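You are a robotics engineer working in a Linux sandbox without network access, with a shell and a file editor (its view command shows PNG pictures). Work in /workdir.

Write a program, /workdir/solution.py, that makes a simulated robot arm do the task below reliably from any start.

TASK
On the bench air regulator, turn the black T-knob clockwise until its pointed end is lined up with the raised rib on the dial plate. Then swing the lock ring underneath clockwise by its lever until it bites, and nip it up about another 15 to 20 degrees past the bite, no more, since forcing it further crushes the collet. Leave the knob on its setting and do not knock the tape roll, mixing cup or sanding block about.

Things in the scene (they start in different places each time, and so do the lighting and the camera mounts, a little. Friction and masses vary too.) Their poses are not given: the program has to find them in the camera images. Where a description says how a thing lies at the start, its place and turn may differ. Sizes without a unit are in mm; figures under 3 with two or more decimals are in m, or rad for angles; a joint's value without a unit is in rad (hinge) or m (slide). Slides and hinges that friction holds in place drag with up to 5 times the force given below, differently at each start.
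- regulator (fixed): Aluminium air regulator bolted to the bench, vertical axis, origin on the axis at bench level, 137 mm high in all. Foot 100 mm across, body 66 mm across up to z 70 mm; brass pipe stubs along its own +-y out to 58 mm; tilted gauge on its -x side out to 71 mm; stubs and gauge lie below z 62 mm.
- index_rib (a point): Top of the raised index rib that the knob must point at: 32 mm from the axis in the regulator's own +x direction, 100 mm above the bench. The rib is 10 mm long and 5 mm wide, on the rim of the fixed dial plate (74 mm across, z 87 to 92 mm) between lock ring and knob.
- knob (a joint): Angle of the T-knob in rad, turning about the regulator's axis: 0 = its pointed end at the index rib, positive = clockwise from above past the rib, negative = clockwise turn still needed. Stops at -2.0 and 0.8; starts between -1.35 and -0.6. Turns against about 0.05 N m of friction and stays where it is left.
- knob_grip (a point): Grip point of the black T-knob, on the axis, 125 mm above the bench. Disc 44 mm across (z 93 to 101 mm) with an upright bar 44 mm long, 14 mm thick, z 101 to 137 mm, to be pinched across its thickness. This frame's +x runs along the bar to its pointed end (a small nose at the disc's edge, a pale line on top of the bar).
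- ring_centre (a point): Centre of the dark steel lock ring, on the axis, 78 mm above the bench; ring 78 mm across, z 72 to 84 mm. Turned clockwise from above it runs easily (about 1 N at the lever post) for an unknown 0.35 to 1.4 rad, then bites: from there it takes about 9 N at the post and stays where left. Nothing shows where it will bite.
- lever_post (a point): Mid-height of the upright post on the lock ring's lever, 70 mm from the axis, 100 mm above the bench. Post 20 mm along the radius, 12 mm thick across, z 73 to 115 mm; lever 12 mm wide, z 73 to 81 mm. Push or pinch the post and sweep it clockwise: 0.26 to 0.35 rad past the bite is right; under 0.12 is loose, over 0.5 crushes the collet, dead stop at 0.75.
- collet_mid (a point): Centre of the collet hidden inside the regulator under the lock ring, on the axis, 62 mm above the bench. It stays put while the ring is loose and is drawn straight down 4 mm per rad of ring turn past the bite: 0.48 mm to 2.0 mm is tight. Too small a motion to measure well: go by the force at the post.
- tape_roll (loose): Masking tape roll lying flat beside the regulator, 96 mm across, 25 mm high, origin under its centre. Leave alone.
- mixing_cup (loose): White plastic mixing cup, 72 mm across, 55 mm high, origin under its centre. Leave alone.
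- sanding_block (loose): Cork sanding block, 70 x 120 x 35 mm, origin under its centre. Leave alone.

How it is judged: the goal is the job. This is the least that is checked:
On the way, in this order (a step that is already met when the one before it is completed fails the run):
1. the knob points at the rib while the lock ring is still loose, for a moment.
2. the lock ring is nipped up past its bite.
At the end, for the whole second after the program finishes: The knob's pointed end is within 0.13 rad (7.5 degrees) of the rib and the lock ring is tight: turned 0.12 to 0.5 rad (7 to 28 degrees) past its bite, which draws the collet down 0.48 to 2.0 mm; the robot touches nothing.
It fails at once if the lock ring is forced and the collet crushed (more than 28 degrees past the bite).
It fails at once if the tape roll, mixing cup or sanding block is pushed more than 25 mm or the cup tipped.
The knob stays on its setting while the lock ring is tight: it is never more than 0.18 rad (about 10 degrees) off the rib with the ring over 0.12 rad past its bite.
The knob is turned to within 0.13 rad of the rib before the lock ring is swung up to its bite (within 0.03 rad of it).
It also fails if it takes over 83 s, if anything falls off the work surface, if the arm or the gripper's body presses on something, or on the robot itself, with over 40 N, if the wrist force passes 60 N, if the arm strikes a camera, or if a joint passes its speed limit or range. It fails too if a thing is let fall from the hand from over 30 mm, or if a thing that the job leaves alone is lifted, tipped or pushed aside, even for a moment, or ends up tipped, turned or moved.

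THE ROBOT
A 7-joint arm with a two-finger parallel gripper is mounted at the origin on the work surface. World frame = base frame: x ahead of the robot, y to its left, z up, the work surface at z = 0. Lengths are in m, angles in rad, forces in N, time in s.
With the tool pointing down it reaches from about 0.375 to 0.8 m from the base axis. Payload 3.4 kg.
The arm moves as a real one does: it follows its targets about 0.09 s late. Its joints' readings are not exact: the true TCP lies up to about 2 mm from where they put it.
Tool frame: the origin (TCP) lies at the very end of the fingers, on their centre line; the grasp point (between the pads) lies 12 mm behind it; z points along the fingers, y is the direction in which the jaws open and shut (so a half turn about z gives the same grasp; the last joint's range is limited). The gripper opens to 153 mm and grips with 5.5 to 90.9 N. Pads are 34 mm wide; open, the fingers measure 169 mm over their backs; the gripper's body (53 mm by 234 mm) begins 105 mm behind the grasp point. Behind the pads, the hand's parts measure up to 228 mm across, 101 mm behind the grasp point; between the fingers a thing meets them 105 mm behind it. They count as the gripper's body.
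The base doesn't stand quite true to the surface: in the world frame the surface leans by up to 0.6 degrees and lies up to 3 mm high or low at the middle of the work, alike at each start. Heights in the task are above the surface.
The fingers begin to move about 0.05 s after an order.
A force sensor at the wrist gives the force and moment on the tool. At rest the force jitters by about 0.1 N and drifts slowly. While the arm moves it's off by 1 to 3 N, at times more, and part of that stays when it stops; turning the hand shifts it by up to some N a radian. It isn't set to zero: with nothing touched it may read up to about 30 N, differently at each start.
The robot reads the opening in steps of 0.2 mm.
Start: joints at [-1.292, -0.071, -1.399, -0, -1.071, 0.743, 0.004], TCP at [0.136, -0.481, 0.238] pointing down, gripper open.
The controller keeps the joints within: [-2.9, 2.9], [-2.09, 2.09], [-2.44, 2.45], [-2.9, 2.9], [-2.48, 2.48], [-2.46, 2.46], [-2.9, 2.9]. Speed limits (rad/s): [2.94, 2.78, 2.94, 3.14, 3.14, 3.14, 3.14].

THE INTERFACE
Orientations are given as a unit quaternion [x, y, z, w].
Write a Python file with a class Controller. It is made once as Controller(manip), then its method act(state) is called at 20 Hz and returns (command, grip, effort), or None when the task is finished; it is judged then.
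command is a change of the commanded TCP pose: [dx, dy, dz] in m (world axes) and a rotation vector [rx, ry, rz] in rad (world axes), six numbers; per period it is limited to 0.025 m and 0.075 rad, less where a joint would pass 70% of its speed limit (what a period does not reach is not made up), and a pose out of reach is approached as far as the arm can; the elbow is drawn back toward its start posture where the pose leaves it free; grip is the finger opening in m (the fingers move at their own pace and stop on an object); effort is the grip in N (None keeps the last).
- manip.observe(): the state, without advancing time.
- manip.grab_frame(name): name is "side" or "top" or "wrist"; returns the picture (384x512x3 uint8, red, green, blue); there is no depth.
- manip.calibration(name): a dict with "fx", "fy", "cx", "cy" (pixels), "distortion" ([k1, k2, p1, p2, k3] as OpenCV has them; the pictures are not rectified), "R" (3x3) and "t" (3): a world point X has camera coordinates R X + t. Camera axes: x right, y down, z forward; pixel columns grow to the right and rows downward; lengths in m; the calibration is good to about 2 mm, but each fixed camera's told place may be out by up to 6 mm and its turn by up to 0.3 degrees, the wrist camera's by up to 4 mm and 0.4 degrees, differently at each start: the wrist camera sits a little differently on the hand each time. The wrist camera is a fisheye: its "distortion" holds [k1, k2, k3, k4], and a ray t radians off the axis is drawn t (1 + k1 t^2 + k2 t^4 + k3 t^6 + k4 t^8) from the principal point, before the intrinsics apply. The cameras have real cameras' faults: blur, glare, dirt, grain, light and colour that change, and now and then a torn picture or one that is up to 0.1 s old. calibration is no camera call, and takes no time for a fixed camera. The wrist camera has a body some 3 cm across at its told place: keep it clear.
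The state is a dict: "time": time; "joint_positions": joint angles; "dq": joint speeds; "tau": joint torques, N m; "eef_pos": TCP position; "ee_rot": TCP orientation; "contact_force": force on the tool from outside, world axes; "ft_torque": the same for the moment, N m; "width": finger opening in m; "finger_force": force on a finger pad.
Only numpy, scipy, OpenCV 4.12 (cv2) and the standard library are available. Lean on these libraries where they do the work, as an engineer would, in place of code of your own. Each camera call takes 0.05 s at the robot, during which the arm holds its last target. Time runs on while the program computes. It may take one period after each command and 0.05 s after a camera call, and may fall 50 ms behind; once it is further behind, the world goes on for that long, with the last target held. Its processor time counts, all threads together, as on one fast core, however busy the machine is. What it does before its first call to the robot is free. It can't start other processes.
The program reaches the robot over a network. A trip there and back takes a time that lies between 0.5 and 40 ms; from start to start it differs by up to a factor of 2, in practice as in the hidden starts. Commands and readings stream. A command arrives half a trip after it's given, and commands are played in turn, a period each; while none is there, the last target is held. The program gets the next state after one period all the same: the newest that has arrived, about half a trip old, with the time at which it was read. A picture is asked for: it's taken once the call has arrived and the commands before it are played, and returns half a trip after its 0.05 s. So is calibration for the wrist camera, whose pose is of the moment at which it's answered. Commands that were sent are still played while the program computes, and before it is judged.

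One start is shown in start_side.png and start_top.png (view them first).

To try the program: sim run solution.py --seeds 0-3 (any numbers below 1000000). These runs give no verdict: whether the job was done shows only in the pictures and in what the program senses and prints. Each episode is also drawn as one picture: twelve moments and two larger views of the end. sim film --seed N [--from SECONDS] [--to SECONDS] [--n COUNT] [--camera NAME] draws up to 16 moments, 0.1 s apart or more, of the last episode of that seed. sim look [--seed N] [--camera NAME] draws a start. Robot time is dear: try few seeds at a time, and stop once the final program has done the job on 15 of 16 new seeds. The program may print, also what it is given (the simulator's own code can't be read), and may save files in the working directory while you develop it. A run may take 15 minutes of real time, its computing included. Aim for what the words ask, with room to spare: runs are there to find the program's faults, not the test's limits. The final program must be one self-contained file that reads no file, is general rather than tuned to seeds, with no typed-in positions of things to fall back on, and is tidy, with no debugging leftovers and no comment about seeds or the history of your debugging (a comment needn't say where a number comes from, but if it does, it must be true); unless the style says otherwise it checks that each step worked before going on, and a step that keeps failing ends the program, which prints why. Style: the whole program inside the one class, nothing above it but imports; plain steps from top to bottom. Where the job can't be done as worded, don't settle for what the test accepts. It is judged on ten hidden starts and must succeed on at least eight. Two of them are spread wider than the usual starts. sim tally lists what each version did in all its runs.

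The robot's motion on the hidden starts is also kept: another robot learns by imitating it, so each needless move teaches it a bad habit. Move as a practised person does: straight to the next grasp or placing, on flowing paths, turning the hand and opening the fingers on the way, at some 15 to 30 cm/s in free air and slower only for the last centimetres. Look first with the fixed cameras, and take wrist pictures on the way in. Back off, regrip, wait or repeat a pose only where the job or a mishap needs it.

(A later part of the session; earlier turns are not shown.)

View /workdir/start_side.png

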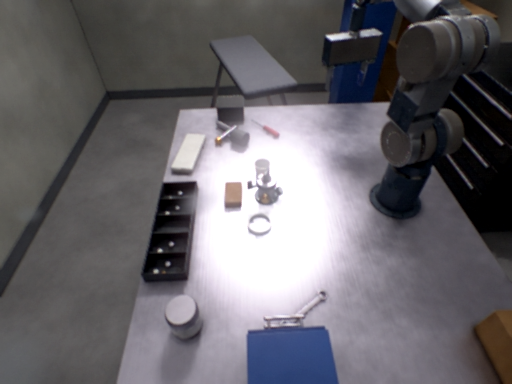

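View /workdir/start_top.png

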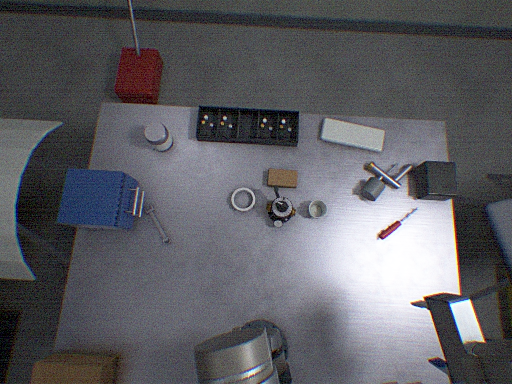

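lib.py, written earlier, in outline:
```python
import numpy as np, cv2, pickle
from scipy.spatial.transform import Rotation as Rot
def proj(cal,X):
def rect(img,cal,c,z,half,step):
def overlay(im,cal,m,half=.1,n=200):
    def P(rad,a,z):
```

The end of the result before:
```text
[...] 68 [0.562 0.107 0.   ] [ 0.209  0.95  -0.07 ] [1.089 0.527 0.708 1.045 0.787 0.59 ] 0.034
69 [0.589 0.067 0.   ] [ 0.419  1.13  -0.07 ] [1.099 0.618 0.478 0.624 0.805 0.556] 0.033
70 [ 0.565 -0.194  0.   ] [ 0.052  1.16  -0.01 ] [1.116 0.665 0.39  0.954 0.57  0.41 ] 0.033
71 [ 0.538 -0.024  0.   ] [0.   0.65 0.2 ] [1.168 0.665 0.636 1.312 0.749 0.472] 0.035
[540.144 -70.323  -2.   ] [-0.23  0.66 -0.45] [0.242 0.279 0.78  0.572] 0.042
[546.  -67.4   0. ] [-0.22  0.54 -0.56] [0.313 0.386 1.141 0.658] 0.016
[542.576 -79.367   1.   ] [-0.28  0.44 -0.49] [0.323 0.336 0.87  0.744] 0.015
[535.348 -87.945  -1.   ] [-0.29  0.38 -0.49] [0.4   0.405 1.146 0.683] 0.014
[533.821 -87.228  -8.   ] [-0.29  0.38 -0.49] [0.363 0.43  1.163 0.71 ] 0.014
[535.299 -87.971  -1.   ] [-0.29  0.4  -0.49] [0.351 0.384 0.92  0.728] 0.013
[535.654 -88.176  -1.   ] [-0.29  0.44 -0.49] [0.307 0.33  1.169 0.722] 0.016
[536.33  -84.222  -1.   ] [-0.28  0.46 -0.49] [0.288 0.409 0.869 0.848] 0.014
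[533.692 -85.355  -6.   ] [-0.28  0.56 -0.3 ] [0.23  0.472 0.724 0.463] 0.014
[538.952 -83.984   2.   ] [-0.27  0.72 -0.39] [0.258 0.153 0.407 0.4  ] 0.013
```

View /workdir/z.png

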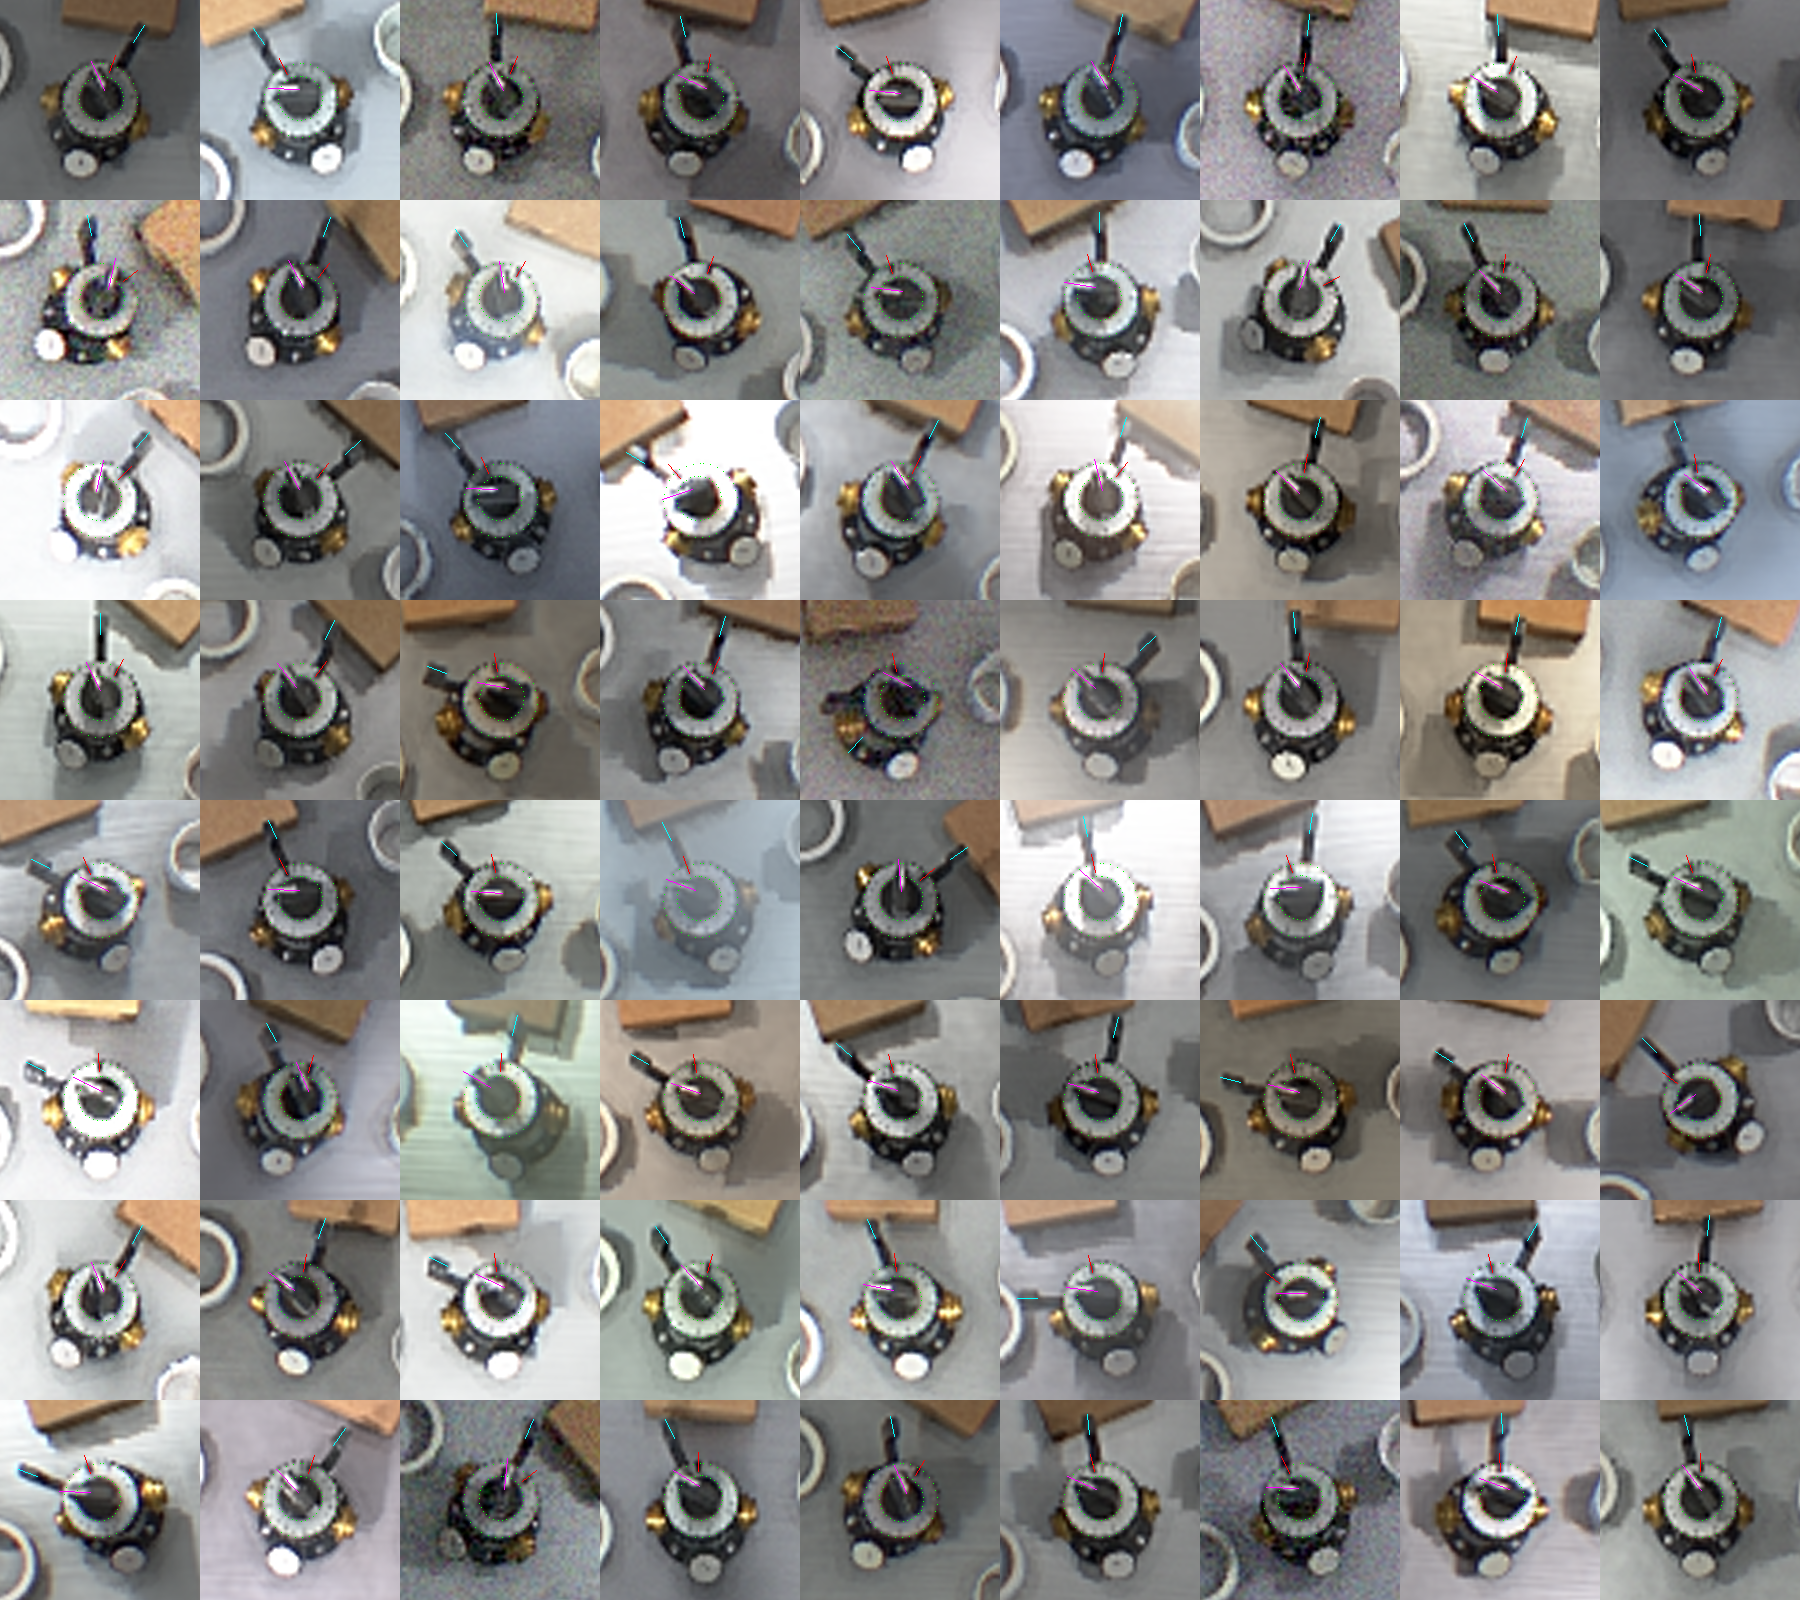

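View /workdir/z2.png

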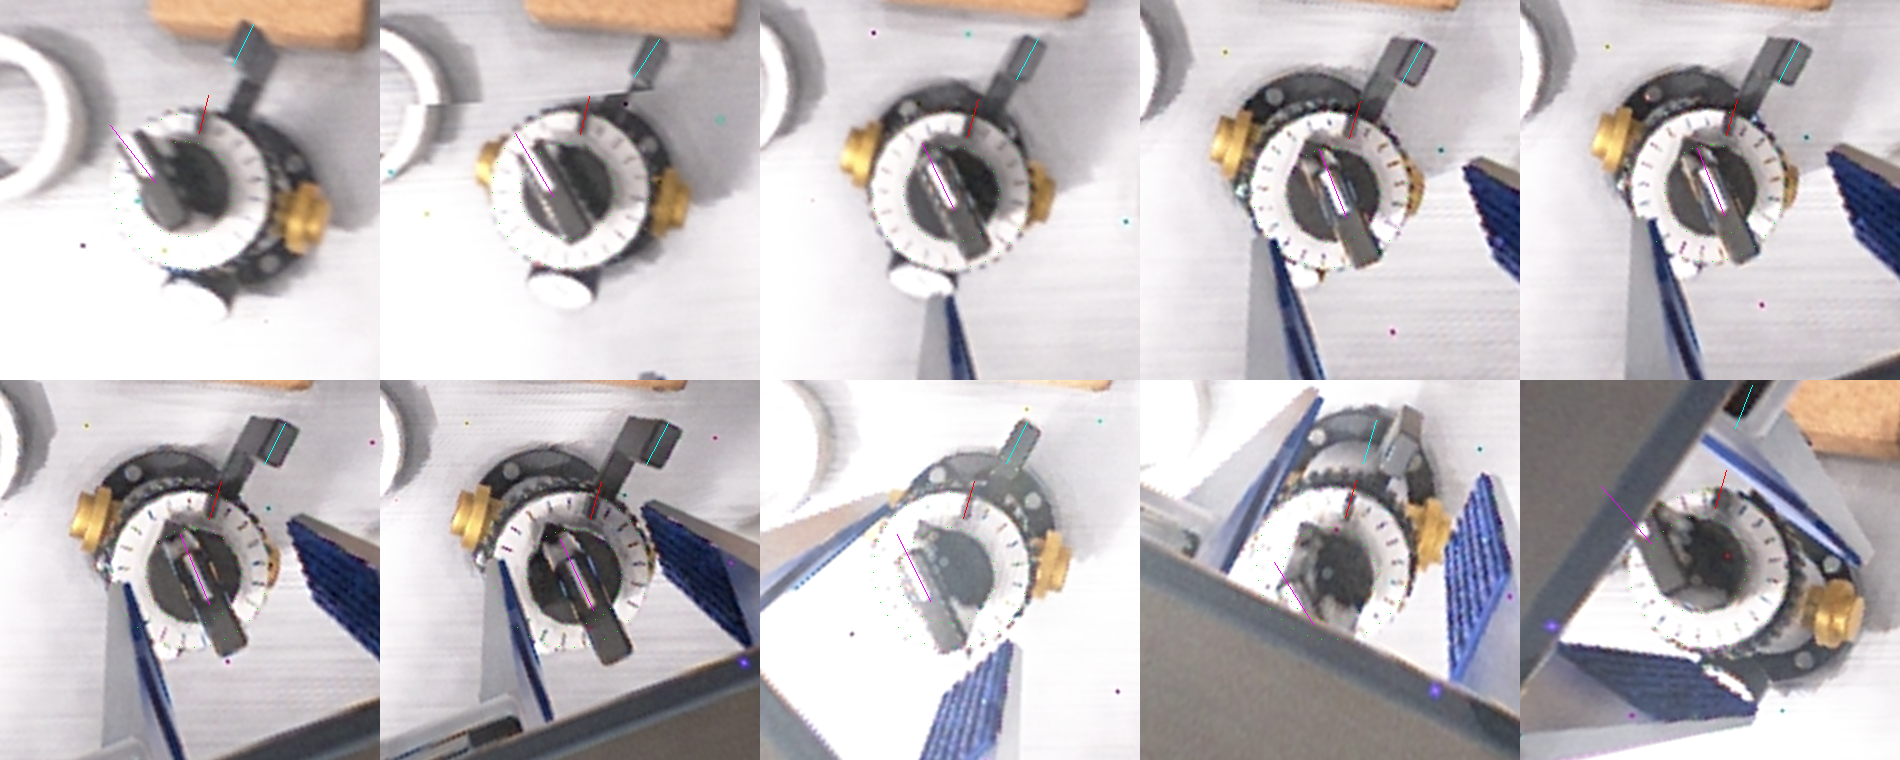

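```bash
cd /workdir; cat > ex2.py <<'E'
import numpy as np, pickle
from scipy.spatial.transform import Rotation as Rot
class Controller:
    def __init__(s,m): s.m=m; s.g=s.run(); s.log=[]; s.pics=[]; s.grip=.153; s.e=15; s.tag=''
    def act(s,st):
        s.st=st
        r=next(s.g,None)
        s.log.append((st,s.p.copy(),s.tag))
        if r is None: pickle.dump((s.log,s.pics),open('data/ex2.pkl','wb'))
        return r
    def pic(s):
        t0=s.m.observe(); im=s.m.grab_frame('wrist'); t1=s.m.observe(); c=s.m.calibration('wrist'); t2=s.m.observe()
        s.pics.append((im,c,t0,t1,t2))
    def go(s,q,T,pics=()):
        a=s.p.copy(); n=int(round(T/.05))
        for i in range(1,n+1):
            u=i/n; u=u*u*(3-2*u); p=a+(np.array(q)-a)*u; d=p-s.p; s.p=p
            yield [d[0],d[1],d[2],0,0,d[3]],s.grip,s.e
            if i in pics: s.pic()
    def run(s):
        R=Rot.from_quat(s.st['ee_rot']).as_matrix()
        s.p=np.r_[s.st['eef_pos'],np.arctan2(R[1,0],R[0,0])]
        s.grip=.04
        x,y,a=.5354,-.088,np.pi+.40
        yield from s.go([x,y,.18,a],2.6)
        yield from s.go([x,y,.112,a],.9)
        s.tag='wait'; yield from s.go(s.p,.3,(6,))
        s.tag='close';s.grip=0; yield from s.go(s.p,.7)
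        s.tag='firm';s.e=35; yield from s.go(s.p,.4,(8,))
        s.tag='turn'; yield from s.go([x,y,.112,np.pi-.29],1.2)
        yield from s.go(s.p,.3,(6,))
        s.tag='open';s.grip=.04; yield from s.go(s.p,.4,(8,))
        s.tag=''
        yield from s.go([x,y,.15,s.p[3]],.5,(10,))
        c=lambda b,z=.092:[x+.07*np.cos(b),y+.07*np.sin(b),z,b+np.pi]
        yield from s.go(c(-.49,.15),.6)
        yield from s.go(c(-.49),.7)
        s.tag='wait';yield from s.go(s.p,.3,(6,))
        s.tag='close';s.grip=0;s.e=30; yield from s.go(s.p,.6)
        s.tag='sweep'; f0=s.st['contact_force']; n=0
        for b in np.arange(-.49,-2.2,-.02):
            yield from s.go(c(b),.05)
            f=(s.st['contact_force']-f0)@[-np.sin(b),np.cos(b),0]
            if n or f>7: n+=1
            if n>12: break
        s.tag='stop';yield from s.go(s.p,.6,(12,))
        s.tag='open';s.grip=.04; yield from s.go(s.p,.5,(10,))
E
sim run ex2.py --seeds 0-0; cat > t3.py <<'E'
from lib import *
log,pics=pickle.load(open('data/ex2.pkl','rb'))
f0=None
for st,p,tag in log:
    if not tag: f0=None; continue
    if tag=='wait': f0=st['contact_force'];m0=st['ft_torque']
    R=Rot.from_quat(st['ee_rot']).as_matrix();yaw=np.arctan2(R[1,0],R[0,0])%(2*np.pi)
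    d=st['eef_pos']-[.5354,-.088,0]
    print(tag,'%.2f'%st['time'],(R.T@(st['eef_pos']-p[:3])*1e3).round(1),'%.3f %.3f %.3f'%(p[3]-np.pi,yaw-np.pi,np.arctan2(d[1],d[0])),(R.T@(st['contact_force']-f0)).round(1),(R.T@(st['ft_torque']-m0)).round(2),'%.1f %.1f'%(st['width']*1e3,st['finger_force']))
sheet([cv2.resize(p[0][130:280,190:350],None,fx=3,fy=3,interpolation=cv2.INTER_CUBIC) for p in pics],4)
E
python3 t3.py
```

View /workdir/z.png

```text
seed 0: ran (16.82 s)
  peaks (forces smoothed over 0.04 s; joint_speed as a share of its limit): {'wrist_N': 25.84, 'joint_speed': 0.27}
seed 0 drawn, picture: /workdir/pics/film_11_0.png
1 run
wait 3.49 [ 0.9 -0.  -2.2] 0.400 0.400 -2.709 [0. 0. 0.] [0. 0. 0.] 40.1 0.0
wait 3.54 [ 0.9 -0.  -0.6] 0.400 0.400 -2.720 [0. 0. 0.] [0. 0. 0.] 40.1 0.0
wait 3.59 [ 0.8 -0.   0. ] 0.400 0.400 -2.685 [0. 0. 0.] [0. 0. 0.] 40.1 0.0
wait 3.64 [ 0.5 -0.2 -0.1] 0.400 0.400 -2.321 [0. 0. 0.] [0. 0. 0.] 40.1 0.0
wait 3.69 [ 0.4 -0.4 -0.2] 0.400 0.400 -1.953 [0. 0. 0.] [0. 0. 0.] 40.1 0.0
wait 3.74 [ 0.1 -0.4 -0.4] 0.400 0.400 -1.483 [0. 0. 0.] [0. 0. 0.] 40.1 0.0
close 3.79 [-0.  -0.6 -0.6] 0.400 0.400 -1.170 [-0.3 -0.  -0.1] [ 0.   -0.01 -0.  ] 40.1 0.0
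close 3.92 [-0.  -0.5 -0.6] 0.400 0.400 -1.123 [-0.2  0.   0.2] [0.01 0.   0.01] 40.1 0.0
close 3.97 [-0.  -0.6 -0.6] 0.400 0.400 -1.117 [-0.2 -0.1  0.1] [ 0.01 -0.   -0.  ] 37.4 0.0
close 4.02 [-0.  -0.5 -0.6] 0.400 0.400 -1.159 [0.  0.2 0.1] [0.   0.01 0.  ] 29.4 0.0
close 4.07 [-0.  -0.6 -0.7] 0.400 0.400 -1.129 [-0.3  0.2 -0.4] [ 0.   -0.01  0.  ] 19.4 0.0
close 4.12 [-0.5  0.4 -0.7] 0.400 0.400 1.041 [0.5 1.8 0.7] [-0.43  0.1  -0.03] 13.9 15.0
close 4.17 [-0.5  0.2 -0.7] 0.400 0.400 0.866 [-2.8  5.8  1.9] [-1.47 -0.64 -0.04] 14.1 15.0
close 4.22 [-0.5  0.2 -0.7] 0.400 0.400 0.853 [-3.1  5.5  1.9] [-1.39 -0.59 -0.04] 14.1 15.0
close 4.27 [-0.5  0.3 -0.7] 0.400 0.401 0.983 [-2.8  5.4  2. ] [-1.36 -0.57 -0.04] 14.1 15.0
close 4.32 [-0.5  0.3 -0.7] 0.400 0.401 0.919 [-2.9  5.6  2. ] [-1.35 -0.55 -0.04] 14.1 15.0
close 4.37 [-0.4  0.3 -0.7] 0.400 0.400 0.948 [-2.8  5.4  2.1] [-1.36 -0.56 -0.04] 14.1 15.0
close 4.42 [-0.5  0.2 -0.7] 0.400 0.400 0.883 [-3.   5.5  2. ] [-1.36 -0.55 -0.04] 14.1 15.0
close 4.47 [-0.5  0.2 -0.7] 0.400 0.400 0.877 [-2.6  5.4  2.3] [-1.36 -0.55 -0.04] 14.1 15.0
close 4.52 [-0.5  0.3 -0.7] 0.400 0.401 0.911 [-2.6  5.4  2.2] [-1.36 -0.56 -0.04] 14.1 15.0
firm 4.57 [-0.5  0.2 -0.8] 0.400 0.401 0.860 [-2.8  5.3  2. ] [-1.35 -0.56 -0.04] 14.1 15.0
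firm 4.62 [-0.4  0.3 -0.7] 0.400 0.401 1.031 [-2.5  5.9  2. ] [-1.55 -0.57 -0.06] 13.9 35.0
firm 4.67 [-0.5  0.3 -0.7] 0.400 0.401 0.968 [-2.4  5.5  2. ] [-1.47 -0.51 -0.05] 13.9 35.0
firm 4.72 [-0.5  0.3 -0.7] 0.400 0.401 0.928 [-2.6  5.8  1.8] [-1.47 -0.51 -0.06] 13.9 35.0
firm 4.77 [-0.5  0.3 -0.7] 0.400 0.400 0.955 [-2.4  5.7  2. ] [-1.47 -0.51 -0.06] 13.9 35.0
firm 4.82 [-0.5  0.3 -0.7] 0.400 0.401 0.944 [-2.5  5.8  1.9] [-1.47 -0.5  -0.06] 13.9 35.0
firm 4.87 [-0.5  0.3 -0.7] 0.400 0.401 0.951 [-2.4  5.8  1.7] [-1.46 -0.51 -0.05] 13.9 35.0
firm 4.92 [-0.5  0.2 -0.7] 0.400 0.401 0.859 [-2.8  5.9  1.7] [-1.47 -0.51 -0.05] 13.9 35.0
turn 4.97 [-0.4  0.3 -0.7] 0.397 0.400 0.980 [-2.6  5.7  1.6] [-1.46 -0.51 -0.06] 13.9 35.0
turn 5.09 [-0.5  0.3 -0.7] 0.386 0.400 0.940 [-2.6  5.8  1.8] [-1.47 -0.5  -0.06] 13.9 35.0
turn 5.14 [-0.5  0.3 -0.8] 0.370 0.399 0.914 [-2.2  5.8  2.1] [-1.48 -0.5  -0.17] 13.9 35.0
turn 5.19 [-0.5  0.3 -0.7] 0.349 0.394 0.929 [-2.   6.   1.4] [-1.61 -0.48 -0.16] 13.9 35.0
turn 5.24 [-0.5  0.3 -0.7] 0.323 0.383 0.946 [-1.9  6.6  1.2] [-1.73 -0.4  -0.17] 13.9 35.0
turn 5.29 [-0.5  0.4 -0.7] 0.292 0.367 1.093 [-1.5  7.2  0.8] [-1.85 -0.26 -0.18] 13.9 35.0
turn 5.34 [-0.5  0.4 -0.7] 0.258 0.346 1.083 [-1.2  7.7  0.2] [-1.91 -0.22 -0.17] 13.9 35.0
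turn 5.39 [-0.4  0.6 -0.7] 0.221 0.320 1.227 [-1.   8.4 -0.1] [-2.   -0.16 -0.18] 13.9 35.0
turn 5.44 [-0.4  0.6 -0.7] 0.182 0.290 1.263 [-0.3  8.4 -1.2] [-2.09 -0.06 -0.18] 13.9 35.0
turn 5.49 [-0.4  0.8 -0.7] 0.140 0.256 1.353 [-0.5  8.5 -1.6] [-2.18 -0.01 -0.19] 13.9 35.0
turn 5.54 [-0.3  0.9 -0.7] 0.098 0.220 1.429 [-0.2  9.3 -1.6] [-2.27  0.06 -0.18] 13.9 35.0
turn 5.59 [-0.3  1.  -0.7] 0.055 0.181 1.431 [ 1.  10.3 -2.1] [-2.36  0.15 -0.18] 13.9 35.0
turn 5.64 [-0.3  1.1 -0.7] 0.012 0.140 1.456 [ 0.9 10.4 -2.2] [-2.45  0.22 -0.18] 13.9 35.0
turn 5.69 [-0.2  1.3 -0.7] -0.030 0.098 1.497 [ 0.9 10.7 -3. ] [-2.55  0.32 -0.17] 13.9 35.0
turn 5.74 [-0.2  1.5 -0.7] -0.072 0.055 1.508 [ 1.  11.2 -3.6] [-2.64  0.42 -0.18] 13.9 35.0
turn 5.79 [-0.1  1.5 -0.7] -0.111 0.013 1.528 [ 1.5 11.2 -2.9] [-2.72  0.52 -0.18] 13.9 35.0
turn 5.84 [-0.   1.7 -0.7] -0.148 -0.029 1.517 [ 1.6 11.8 -2.2] [-2.78  0.61 -0.18] 13.9 35.0
turn 5.89 [ 0.1  1.8 -0.7] -0.182 -0.070 1.536 [ 2.7 11.8 -2.8] [-2.84  0.72 -0.18] 13.9 35.0
turn 5.94 [ 0.1  1.9 -0.7] -0.213 -0.109 1.521 [ 2.7 12.8 -2.6] [-2.9   0.83 -0.17] 13.9 35.0
turn 5.99 [ 0.2  2.1 -0.7] -0.239 -0.145 1.509 [ 3.3 13.9 -2.7] [-2.96  0.94 -0.16] 13.9 35.0
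turn 6.04 [ 0.3  2.1 -0.7] -0.260 -0.179 1.528 [ 3.8 13.2 -2.8] [-2.99  1.04 -0.16] 13.9 35.0
turn 6.09 [ 0.3  2.2 -0.7] -0.276 -0.209 1.495 [ 4.1 13.8 -2.2] [-3.02  1.1  -0.16] 13.9 35.0
turn 6.14 [ 0.4  2.3 -0.7] -0.287 -0.234 1.495 [ 4.7 13.7 -2.8] [-3.03  1.15 -0.15] 13.9 35.0
turn 6.19 [ 0.4  2.3 -0.7] -0.290 -0.255 1.479 [ 4.6 13.4 -2.5] [-3.05  1.17 -0.15] 13.9 35.0
turn 6.24 [ 0.5  2.3 -0.7] -0.290 -0.271 1.515 [ 5.1 13.9 -2.3] [-3.05  1.19 -0.15] 13.9 35.0
turn 6.29 [ 0.5  2.4 -0.7] -0.290 -0.280 1.495 [ 4.9 13.6 -2.5] [-3.07  1.2  -0.15] 13.9 35.0
turn 6.34 [ 0.5  2.4 -0.7] -0.290 -0.285 1.495 [ 4.7 14.1 -2.3] [-3.07  1.2  -0.15] 13.9 35.0
turn 6.39 [ 0.5  2.4 -0.7] -0.290 -0.287 1.485 [ 4.7 13.8 -2.6] [-3.07  1.2  -0.14] 13.9 35.0
turn 6.44 [ 0.6  2.4 -0.6] -0.290 -0.287 1.511 [ 4.9 14.1 -2.4] [-3.05  1.2  -0.14] 13.9 35.0
turn 6.49 [ 0.5  2.5 -0.7] -0.290 -0.288 1.494 [ 4.7 14.1 -2.4] [-3.06  1.2  -0.15] 13.9 35.0
open 6.54 [ 0.5  2.4 -0.7] -0.290 -0.288 1.492 [ 4.9 14.1 -2.6] [-3.06  1.2  -0.15] 13.9 35.0
open 6.67 [ 0.5  2.4 -0.7] -0.290 -0.288 1.496 [ 4.9 14.1 -2.7] [-3.07  1.21 -0.15] 13.9 35.0
open 6.72 [ 0.3  2.  -0.7] -0.290 -0.289 1.447 [-1.1  0.5 -0.2] [ 0.   -0.13  0.05] 16.5 0.0
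open 6.78 [-0.2  0.6 -0.8] -0.290 -0.289 0.953 [-0.2  0.4  0. ] [-0.01 -0.09  0.05] 24.5 0.0
open 6.83 [-0.4 -0.1 -0.8] -0.290 -0.289 -0.639 [-0.2  0.6 -0. ] [ 0.01 -0.06  0.05] 33.8 0.0
open 6.88 [-0.3 -0.2 -0.8] -0.290 -0.289 -0.881 [0.1 0.6 0.1] [-0.02 -0.06  0.05] 37.7 0.0
open 6.92 [-0.3 -0.4 -0.7] -0.290 -0.289 -1.104 [0.2 1.1 0.1] [-0.03 -0.06  0.04] 39.1 0.0
open 6.97 [-0.4 -0.4 -0.8] -0.290 -0.290 -1.033 [ 0.   1.  -0.1] [-0.02 -0.06  0.04] 39.6 0.0
wait 8.98 [ 1.3 -0.7 -2.4] -0.490 -0.490 -0.500 [0. 0. 0.] [0. 0. 0.] 40.1 0.0
wait 9.03 [ 1.3 -0.7 -0.1] -0.490 -0.490 -0.501 [0. 0. 0.] [0. 0. 0.] 40.1 0.0
wait 9.08 [ 1.2 -0.7  0.7] -0.490 -0.490 -0.500 [0. 0. 0.] [0. 0. 0.] 40.1 0.0
wait 9.13 [ 0.7 -0.5  0.6] -0.490 -0.490 -0.498 [0. 0. 0.] [0. 0. 0.] 40.1 0.0
wait 9.18 [ 0.3 -0.4  0.2] -0.490 -0.490 -0.496 [0. 0. 0.] [0. 0. 0.] 40.1 0.0
wait 9.23 [-0.2 -0.3 -0.3] -0.490 -0.490 -0.494 [0. 0. 0.] [0. 0. 0.] 40.1 0.0
close 9.28 [-0.5 -0.2 -0.5] -0.490 -0.490 -0.493 [-0.2  0.1 -0.4] [0.01 0.01 0.  ] 40.1 0.0
close 9.41 [-0.7 -0.1 -0.9] -0.490 -0.490 -0.491 [-0.1  0.3 -0.2] [ 0.    0.   -0.01] 40.1 0.0
close 9.46 [-0.7 -0.1 -1. ] -0.490 -0.490 -0.492 [-0.2  0.2 -0. ] [0.   0.01 0.  ] 37.4 0.0
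close 9.51 [-0.7 -0.1 -1. ] -0.490 -0.490 -0.491 [-0.2  0.3  0.2] [ 0.01  0.01 -0.  ] 29.4 0.0
close 9.56 [-0.7 -0.1 -0.9] -0.490 -0.490 -0.491 [-0.3  0.4 -0.1] [0.   0.01 0.  ] 19.4 0.0
close 9.61 [-0.8  0.1 -1. ] -0.490 -0.491 -0.489 [ 0.3  4.9 -0.3] [-1.37  0.3   0.3 ] 12.1 29.4
close 9.66 [-0.8  0.5 -0.9] -0.490 -0.490 -0.482 [-0.5  3.  -0.6] [-0.79  0.03  0.26] 12.1 30.0
close 9.71 [-0.8  0.6 -0.9] -0.490 -0.490 -0.482 [-0.5  2.8 -0.4] [-0.7  -0.    0.25] 12.1 30.0
close 9.76 [-0.8  0.6 -0.9] -0.490 -0.490 -0.481 [-0.5  2.4 -0.6] [-0.7  -0.01  0.25] 12.1 30.0
close 9.81 [-0.8  0.6 -0.9] -0.490 -0.490 -0.482 [-0.6  2.4 -0.7] [-0.7  -0.03  0.26] 12.1 30.0
close 9.86 [-0.8  0.6 -0.9] -0.490 -0.490 -0.481 [-0.6  2.5 -1. ] [-0.71 -0.12  0.26] 12.1 30.0
close 9.91 [-0.8  0.6 -1. ] -0.490 -0.490 -0.481 [-1.1  2.5 -1.4] [-0.73 -0.16  0.27] 12.1 30.0
sweep 9.96 [-0.8  0.5 -0.9] -0.490 -0.490 -0.482 [-1.4  2.9 -1.9] [-0.82 -0.17  0.26] 12.1 30.0
sweep 10.01 [-0.8  1.9 -0.9] -0.510 -0.490 -0.483 [-1.4  3.2 -2.1] [-0.91 -0.2   0.26] 12.1 30.0
sweep 10.06 [-0.8  3.2 -1. ] -0.530 -0.490 -0.484 [-1.7  3.9 -2.4] [-1.   -0.23  0.25] 12.1 29.8
sweep 10.11 [-0.9  4.6 -1. ] -0.550 -0.497 -0.485 [-1.1  3.7 -1.9] [-0.89 -0.21  0.16] 12.1 30.0
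sweep 10.16 [-0.8  5.1 -1. ] -0.570 -0.512 -0.497 [-1.1  3.7 -0.7] [-0.74 -0.26  0.13] 12.1 30.0
sweep 10.21 [-0.7  5.1 -1. ] -0.590 -0.530 -0.517 [-0.7  3.5 -0.9] [-0.88 -0.22  0.17] 12.1 30.0
sweep 10.26 [-0.7  4.9 -0.9] -0.610 -0.549 -0.540 [-0.5  3.8 -1.3] [-1.02 -0.16  0.2 ] 12.1 30.0
sweep 10.31 [-0.6  4.9 -0.9] -0.630 -0.569 -0.561 [-1.   4.2 -1.5] [-1.15 -0.08  0.24] 12.1 30.0
sweep 10.36 [-0.7  4.8 -1. ] -0.650 -0.589 -0.582 [-0.9  4.4 -1.5] [-1.22 -0.02  0.26] 12.1 30.0
sweep 10.41 [-0.6  4.7 -0.9] -0.670 -0.610 -0.603 [ 0.2  5.1 -1.3] [-1.28  0.04  0.27] 12.1 30.0
sweep 10.46 [-0.6  4.7 -0.9] -0.690 -0.629 -0.622 [-0.2  5.5 -0.8] [-1.31  0.08  0.27] 12.1 30.0
sweep 10.51 [-0.5  4.8 -0.9] -0.710 -0.649 -0.642 [-0.1  5.2 -1.3] [-1.31  0.12  0.29] 12.1 30.0
sweep 10.56 [-0.5  4.7 -0.9] -0.730 -0.669 -0.663 [ 0.1  5.5 -1.3] [-1.33  0.16  0.28] 12.1 30.0
sweep 10.61 [-0.4  4.8 -0.9] -0.750 -0.689 -0.682 [-0.1  5.2 -1. ] [-1.35  0.19  0.29] 12.1 30.0
sweep 10.66 [-0.3  4.7 -0.8] -0.770 -0.709 -0.703 [-0.5  5.5 -1.1] [-1.36  0.24  0.3 ] 12.1 30.0
sweep 10.71 [-0.3  4.7 -0.8] -0.790 -0.729 -0.723 [ 0.5  5.4 -1.3] [-1.37  0.3   0.29] 12.1 30.0
sweep 10.76 [-0.3  4.7 -0.8] -0.810 -0.749 -0.742 [ 1.   4.9 -1.3] [-1.39  0.35  0.3 ] 12.1 30.0
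sweep 10.81 [-0.2  4.7 -0.8] -0.830 -0.769 -0.762 [ 1.   5.3 -0.9] [-1.41  0.39  0.31] 12.1 30.0
sweep 10.86 [-0.2  4.7 -0.8] -0.850 -0.789 -0.783 [ 1.3  5.6 -0.7] [-1.43  0.45  0.32] 12.1 30.0
sweep 10.91 [-0.2  4.7 -0.8] -0.870 -0.809 -0.803 [ 0.8  6.3 -0.4] [-1.46  0.49  0.32] 12.1 30.0
sweep 10.96 [-0.   4.7 -0.7] -0.890 -0.829 -0.823 [ 1.4  6.5 -0.1] [-1.47  0.54  0.31] 12.1 30.0
sweep 11.01 [-0.   4.7 -0.7] -0.910 -0.849 -0.843 [ 1.8  6.1 -0.3] [-1.48  0.59  0.33] 12.1 30.0
sweep 11.06 [-0.   4.7 -0.7] -0.930 -0.869 -0.863 [ 1.8  6.3 -0.5] [-1.49  0.65  0.33] 12.1 30.0
sweep 11.11 [ 0.1  4.7 -0.7] -0.950 -0.889 -0.883 [2.2 5.7 0.1] [-1.5   0.7   0.33] 12.1 30.0
sweep 11.16 [ 0.1  4.7 -0.7] -0.970 -0.909 -0.902 [3.2 6.  0.2] [-1.53  0.76  0.34] 12.1 30.0
sweep 11.21 [ 0.1  4.7 -0.6] -0.990 -0.929 -0.923 [3.2 6.4 0.3] [-1.51  0.79  0.34] 12.1 30.0
sweep 11.26 [ 0.1  4.7 -0.7] -1.010 -0.949 -0.943 [ 2.8  5.6 -0.3] [-1.5   0.84  0.34] 12.1 30.0
sweep 11.31 [ 0.2  4.7 -0.7] -1.030 -0.969 -0.963 [3.  6.1 0. ] [-1.52  0.87  0.34] 12.1 30.0
sweep 11.36 [ 0.2  4.7 -0.7] -1.050 -0.989 -0.983 [3.4 6.  0. ] [-1.51  0.92  0.34] 12.1 30.0
sweep 11.41 [ 0.3  4.7 -0.6] -1.070 -1.009 -1.002 [2.8 6.4 0.7] [-1.52  0.96  0.34] 12.1 30.0
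sweep 11.46 [ 0.3  4.7 -0.6] -1.090 -1.029 -1.022 [3.1 6.7 0.5] [-1.52  1.01  0.34] 12.1 30.0
sweep 11.51 [ 0.3  4.7 -0.6] -1.110 -1.049 -1.043 [3.9 6.5 0.8] [-1.52  1.07  0.34] 12.1 30.0
sweep 11.56 [ 0.4  4.7 -0.6] -1.130 -1.069 -1.063 [4.1 6.1 0.1] [-1.5   1.11  0.34] 12.1 30.0
sweep 11.61 [ 0.4  4.7 -0.6] -1.150 -1.089 -1.083 [4.3 5.9 0.2] [-1.5   1.15  0.33] 12.1 30.0
sweep 11.66 [ 0.5  4.7 -0.6] -1.170 -1.109 -1.103 [4.1 6.4 0. ] [-1.5   1.19  0.33] 12.1 30.0
sweep 11.71 [ 0.5  4.7 -0.6] -1.190 -1.129 -1.123 [4.4 6.5 0.3] [-1.51  1.24  0.33] 12.1 30.0
sweep 11.76 [ 0.6  4.7 -0.5] -1.210 -1.149 -1.142 [4.6 6.2 0.3] [-1.48  1.28  0.33] 12.1 30.0
sweep 11.81 [ 0.7  4.7 -0.5] -1.230 -1.169 -1.163 [5.  6.2 0.7] [-1.49  1.33  0.34] 12.1 30.0
sweep 11.86 [ 0.6  4.7 -0.5] -1.250 -1.189 -1.183 [5.3 6.1 0.6] [-1.49  1.38  0.34] 12.1 30.0
sweep 11.91 [ 0.7  4.7 -0.6] -1.270 -1.209 -1.203 [5.2 6.8 0.4] [-1.49  1.42  0.33] 12.1 30.0
sweep 11.96 [ 0.7  4.7 -0.5] -1.290 -1.229 -1.223 [5.3 6.9 1.3] [-1.47  1.47  0.33] 12.1 30.0
sweep 12.01 [ 0.8  4.7 -0.5] -1.310 -1.249 -1.242 [5.4 6.5 1.7] [-1.6   1.56  0.29] 12.1 30.1
sweep 12.06 [ 0.8  5.3 -0.5] -1.330 -1.268 -1.254 [ 8.1 10.   2.9] [-2.39  2.07  0.02] 11.9 30.1
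sweep 12.11 [ 1.   5.8 -0.5] -1.350 -1.288 -1.267 [6.4 8.8 1.4] [-1.99  1.67 -0.07] 11.9 30.0
sweep 12.16 [ 1.1  5.8 -0.5] -1.370 -1.308 -1.287 [6.9 8.4 2.5] [-1.95  1.69 -0.08] 11.9 30.0
sweep 12.21 [ 1.1  5.7 -0.5] -1.390 -1.328 -1.308 [6.7 8.1 2.1] [-1.94  1.75 -0.07] 11.9 30.0
sweep 12.26 [ 1.1  5.7 -0.5] -1.410 -1.348 -1.328 [7.9 8.3 2.5] [-1.93  1.81 -0.08] 11.9 30.0
sweep 12.31 [ 1.1  5.7 -0.5] -1.430 -1.368 -1.348 [7.5 8.3 2.4] [-1.93  1.88 -0.08] 11.9 30.0
sweep 12.36 [ 1.2  5.7 -0.5] -1.450 -1.388 -1.369 [7.9 8.6 2.8] [-1.91  1.94 -0.08] 11.9 30.0
sweep 12.41 [ 1.2  5.7 -0.5] -1.470 -1.408 -1.388 [8.4 7.8 3.3] [-1.91  2.01 -0.09] 11.9 30.0
sweep 12.46 [ 1.3  5.7 -0.5] -1.490 -1.427 -1.409 [8.6 7.8 2.7] [-1.89  2.07 -0.09] 11.9 30.0
sweep 12.51 [ 1.3  5.7 -0.5] -1.510 -1.448 -1.428 [9.1 8.4 3.6] [-1.89  2.07 -0.09] 11.9 30.0
sweep 12.56 [ 1.3  5.6 -0.5] -1.530 -1.467 -1.449 [9.1 8.  3.2] [-1.86  2.1  -0.09] 11.9 30.0
sweep 12.61 [ 1.3  5.6 -0.5] -1.550 -1.487 -1.470 [9.2 8.  3.2] [-1.84  2.17 -0.11] 11.9 30.0
sweep 12.66 [ 1.4  5.6 -0.4] -1.570 -1.507 -1.490 [8.9 8.4 3. ] [-1.82  2.24 -0.11] 11.9 30.0
sweep 12.71 [ 1.4  5.5 -0.4] -1.590 -1.527 -1.511 [9.1 8.  3.2] [-1.8   2.3  -0.11] 11.9 30.0
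sweep 12.76 [ 1.4  5.6 -0.4] -1.610 -1.547 -1.529 [9.6 7.8 3.6] [-1.77  2.3  -0.12] 11.9 30.0
sweep 12.81 [ 1.5  5.5 -0.4] -1.630 -1.567 -1.550 [10.1  7.9  3.8] [-1.76  2.33 -0.12] 11.9 30.0
sweep 12.86 [ 1.5  5.6 -0.4] -1.650 -1.587 -1.570 [9.5 7.4 4. ] [-1.71  2.38 -0.14] 11.9 30.0
sweep 12.91 [ 1.5  5.6 -0.4] -1.670 -1.607 -1.590 [9.6 7.5 4.1] [-1.65  2.38 -0.15] 11.9 30.0
sweep 12.96 [ 1.6  5.5 -0.4] -1.690 -1.627 -1.612 [9.8 7.7 3.6] [-1.63  2.43 -0.15] 11.9 30.0
sweep 13.01 [ 1.6  5.5 -0.4] -1.710 -1.647 -1.631 [9.7 7.8 4.3] [-1.6   2.42 -0.16] 11.9 30.0
sweep 13.06 [ 1.6  5.5 -0.4] -1.730 -1.667 -1.651 [10.4  7.5  4.3] [-1.59  2.45 -0.16] 11.9 30.0
sweep 13.11 [ 1.6  5.4 -0.4] -1.750 -1.687 -1.672 [10.9  7.1  4.6] [-1.54  2.51 -0.18] 11.9 30.0
sweep 13.16 [ 1.6  5.5 -0.4] -1.770 -1.707 -1.691 [10.7  7.2  4.3] [-1.49  2.54 -0.18] 11.9 30.0
sweep 13.21 [ 1.7  5.5 -0.4] -1.790 -1.727 -1.711 [10.1  7.4  4.8] [-1.54  2.43 -0.2 ] 11.9 30.0
sweep 13.26 [ 1.7  5.4 -0.4] -1.810 -1.747 -1.732 [10.8  6.6  5.2] [-1.42  2.53 -0.2 ] 11.9 30.0
sweep 13.31 [ 1.8  5.4 -0.3] -1.830 -1.767 -1.753 [11.   6.6  5.1] [-1.37  2.58 -0.21] 11.9 30.0
sweep 13.36 [ 1.7  5.4 -0.4] -1.850 -1.787 -1.772 [11.3  6.7  5. ] [-1.34  2.64 -0.22] 11.9 30.0
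sweep 13.41 [ 1.8  5.4 -0.3] -1.870 -1.807 -1.793 [11.6  6.2  5.2] [-1.28  2.69 -0.23] 11.9 30.0
sweep 13.46 [ 1.8  5.4 -0.3] -1.890 -1.827 -1.813 [11.7  5.8  4.8] [-1.23  2.67 -0.24] 11.9 30.0
sweep 13.51 [ 1.9  5.3 -0.4] -1.910 -1.847 -1.834 [11.7  6.1  5.2] [-1.28  2.61 -0.25] 11.9 30.0
sweep 13.56 [ 1.8  5.3 -0.3] -1.930 -1.867 -1.854 [11.5  5.8  5.6] [-1.17  2.68 -0.26] 11.9 30.0
sweep 13.61 [ 1.8  5.3 -0.3] -1.950 -1.887 -1.874 [12.2  5.8  5.7] [-1.13  2.8  -0.27] 11.9 30.0
sweep 13.66 [ 1.8  5.3 -0.3] -1.970 -1.907 -1.894 [12.1  5.7  5.7] [-1.07  2.84 -0.29] 11.9 30.0
sweep 13.71 [ 1.9  5.2 -0.3] -1.990 -1.927 -1.915 [12.6  5.4  6.1] [-1.02  2.97 -0.29] 11.9 30.0
sweep 13.76 [ 1.9  5.2 -0.3] -2.010 -1.947 -1.935 [13.3  5.3  6.3] [-0.96  3.09 -0.31] 11.9 30.0
sweep 13.81 [ 1.8  5.3 -0.3] -2.030 -1.968 -1.955 [13.5  4.6  6.4] [-0.9   3.24 -0.33] 11.9 30.0
sweep 13.86 [ 1.8  5.1 -0.2] -2.050 -1.988 -1.976 [14.   4.4  6.3] [-0.86  3.3  -0.34] 11.9 30.0
sweep 13.91 [ 1.8  5.1 -0.2] -2.070 -2.008 -1.997 [14.   4.5  6.2] [-0.78  3.38 -0.36] 11.9 30.0
sweep 13.96 [ 1.8  5.1 -0.2] -2.090 -2.028 -2.016 [14.   3.3  5.8] [-0.72  3.39 -0.38] 11.9 30.0
sweep 14.01 [ 1.9  5.8 -0.3] -2.110 -2.047 -2.027 [12.8  6.8  6.6] [-1.48  2.81 -0.69] 12.1 30.1
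sweep 14.06 [ 2.   6.7 -0.4] -2.130 -2.067 -2.034 [12.7  8.1  8. ] [-1.88  2.58 -0.76] 12.4 30.0
sweep 14.11 [ 2.2  7.5 -0.6] -2.150 -2.087 -2.041 [12.5 10.   9.3] [-2.31  2.53 -0.75] 12.6 30.0
sweep 14.16 [ 2.3  8.3 -0.6] -2.170 -2.107 -2.050 [13.3 11.5 10.4] [-2.68  2.72 -0.8 ] 12.9 30.1
sweep 14.21 [ 2.6  9.1 -0.8] -2.190 -2.127 -2.058 [13.4 13.2 10.5] [-3.02  2.82 -0.82] 13.1 30.0
stop 14.26 [ 3.   8.5 -0.9] -2.190 -2.147 -2.066 [13.7 14.5 11.6] [-3.38  2.98 -0.83] 13.4 30.1
stop 14.31 [ 3.3  7.8 -1.1] -2.190 -2.167 -2.074 [14.6 15.7 12.2] [-3.69  3.17 -0.82] 13.9 30.0
stop 14.36 [ 3.6  7.4 -1.3] -2.190 -2.178 -2.080 [14.7 17.  13.4] [-4.    3.26 -0.83] 13.9 30.0
stop 14.41 [ 3.8  7.3 -1.3] -2.190 -2.183 -2.081 [14.2 17.7 13.1] [-4.13  3.1  -0.8 ] 14.1 30.1
stop 14.46 [ 3.8  7.3 -1.4] -2.190 -2.185 -2.081 [15.  17.9 14.5] [-4.1   3.31 -0.82] 14.1 30.1
stop 14.51 [ 3.8  7.3 -1.4] -2.190 -2.186 -2.081 [15.2 17.4 14.1] [-4.07  3.3  -0.82] 14.1 30.0
stop 14.56 [ 3.8  7.2 -1.4] -2.190 -2.186 -2.082 [14.8 17.7 14. ] [-4.06  3.31 -0.83] 14.1 30.0
stop 14.61 [ 3.8  7.3 -1.3] -2.190 -2.186 -2.081 [14.9 17.6 14.3] [-4.05  3.31 -0.83] 14.1 30.0
stop 14.66 [ 3.8  7.2 -1.3] -2.190 -2.186 -2.082 [14.9 17.4 14.4] [-4.07  3.3  -0.83] 14.1 30.1
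stop 14.71 [ 3.8  7.3 -1.3] -2.190 -2.186 -2.081 [15.  17.6 14.4] [-4.07  3.3  -0.83] 14.1 30.0
stop 14.76 [ 3.8  7.3 -1.3] -2.190 -2.186 -2.082 [15.  17.6 14.4] [-4.05  3.31 -0.83] 14.1 30.0
stop 14.81 [ 3.8  7.3 -1.3] -2.190 -2.186 -2.081 [15.2 17.7 14.2] [-4.02  3.3  -0.83] 14.1 30.0
open 14.86 [ 3.8  7.3 -1.4] -2.190 -2.186 -2.081 [14.8 17.6 14.3] [-4.05  3.29 -0.83] 14.1 30.1
open 14.98 [ 3.8  7.2 -1.4] -2.190 -2.186 -2.082 [15.  17.5 14.4] [-4.05  3.29 -0.83] 14.1 30.1
open 15.03 [ 3.5  7.2 -1.5] -2.190 -2.188 -2.083 [ 9.9 15.7  5. ] [-3.28  2.18 -0.14] 16.8 6.5
open 15.08 [ 2.4  5.5 -1.4] -2.190 -2.188 -2.108 [7.1 7.8 0.5] [-1.71  1.33 -0.1 ] 24.5 3.4
open 15.13 [ 0.9  2.8 -1.2] -2.190 -2.189 -2.150 [ 1.7  2.2 -0.4] [-0.51  0.2   0.  ] 33.8 1.0
open 15.18 [-0.1  1.  -1. ] -2.190 -2.189 -2.176 [ 1.3  1.7 -0.3] [-0.3   0.03  0.02] 37.9 0.5
open 15.23 [-0.4  0.5 -0.9] -2.190 -2.189 -2.183 [ 0.8  2.3 -0.2] [-0.21 -0.04  0.03] 39.4 0.2
open 15.28 [-0.5  0.3 -0.8] -2.190 -2.189 -2.185 [ 1.   2.  -0.2] [-0.19 -0.07  0.04] 39.9 0.2
open 15.33 [-0.6  0.2 -0.7] -2.190 -2.189 -2.187 [ 1.   1.9 -0.2] [-0.21 -0.06  0.03] 39.9 0.2
open 15.38 [-0.7  0.2 -0.7] -2.190 -2.189 -2.187 [0.7 2.  0. ] [-0.23 -0.04  0.03] 39.9 0.2
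open 15.43 [-0.7  0.2 -0.7] -2.190 -2.190 -2.187 [1.1 2.  0.1] [-0.25 -0.02  0.03] 40.1 0.3
```

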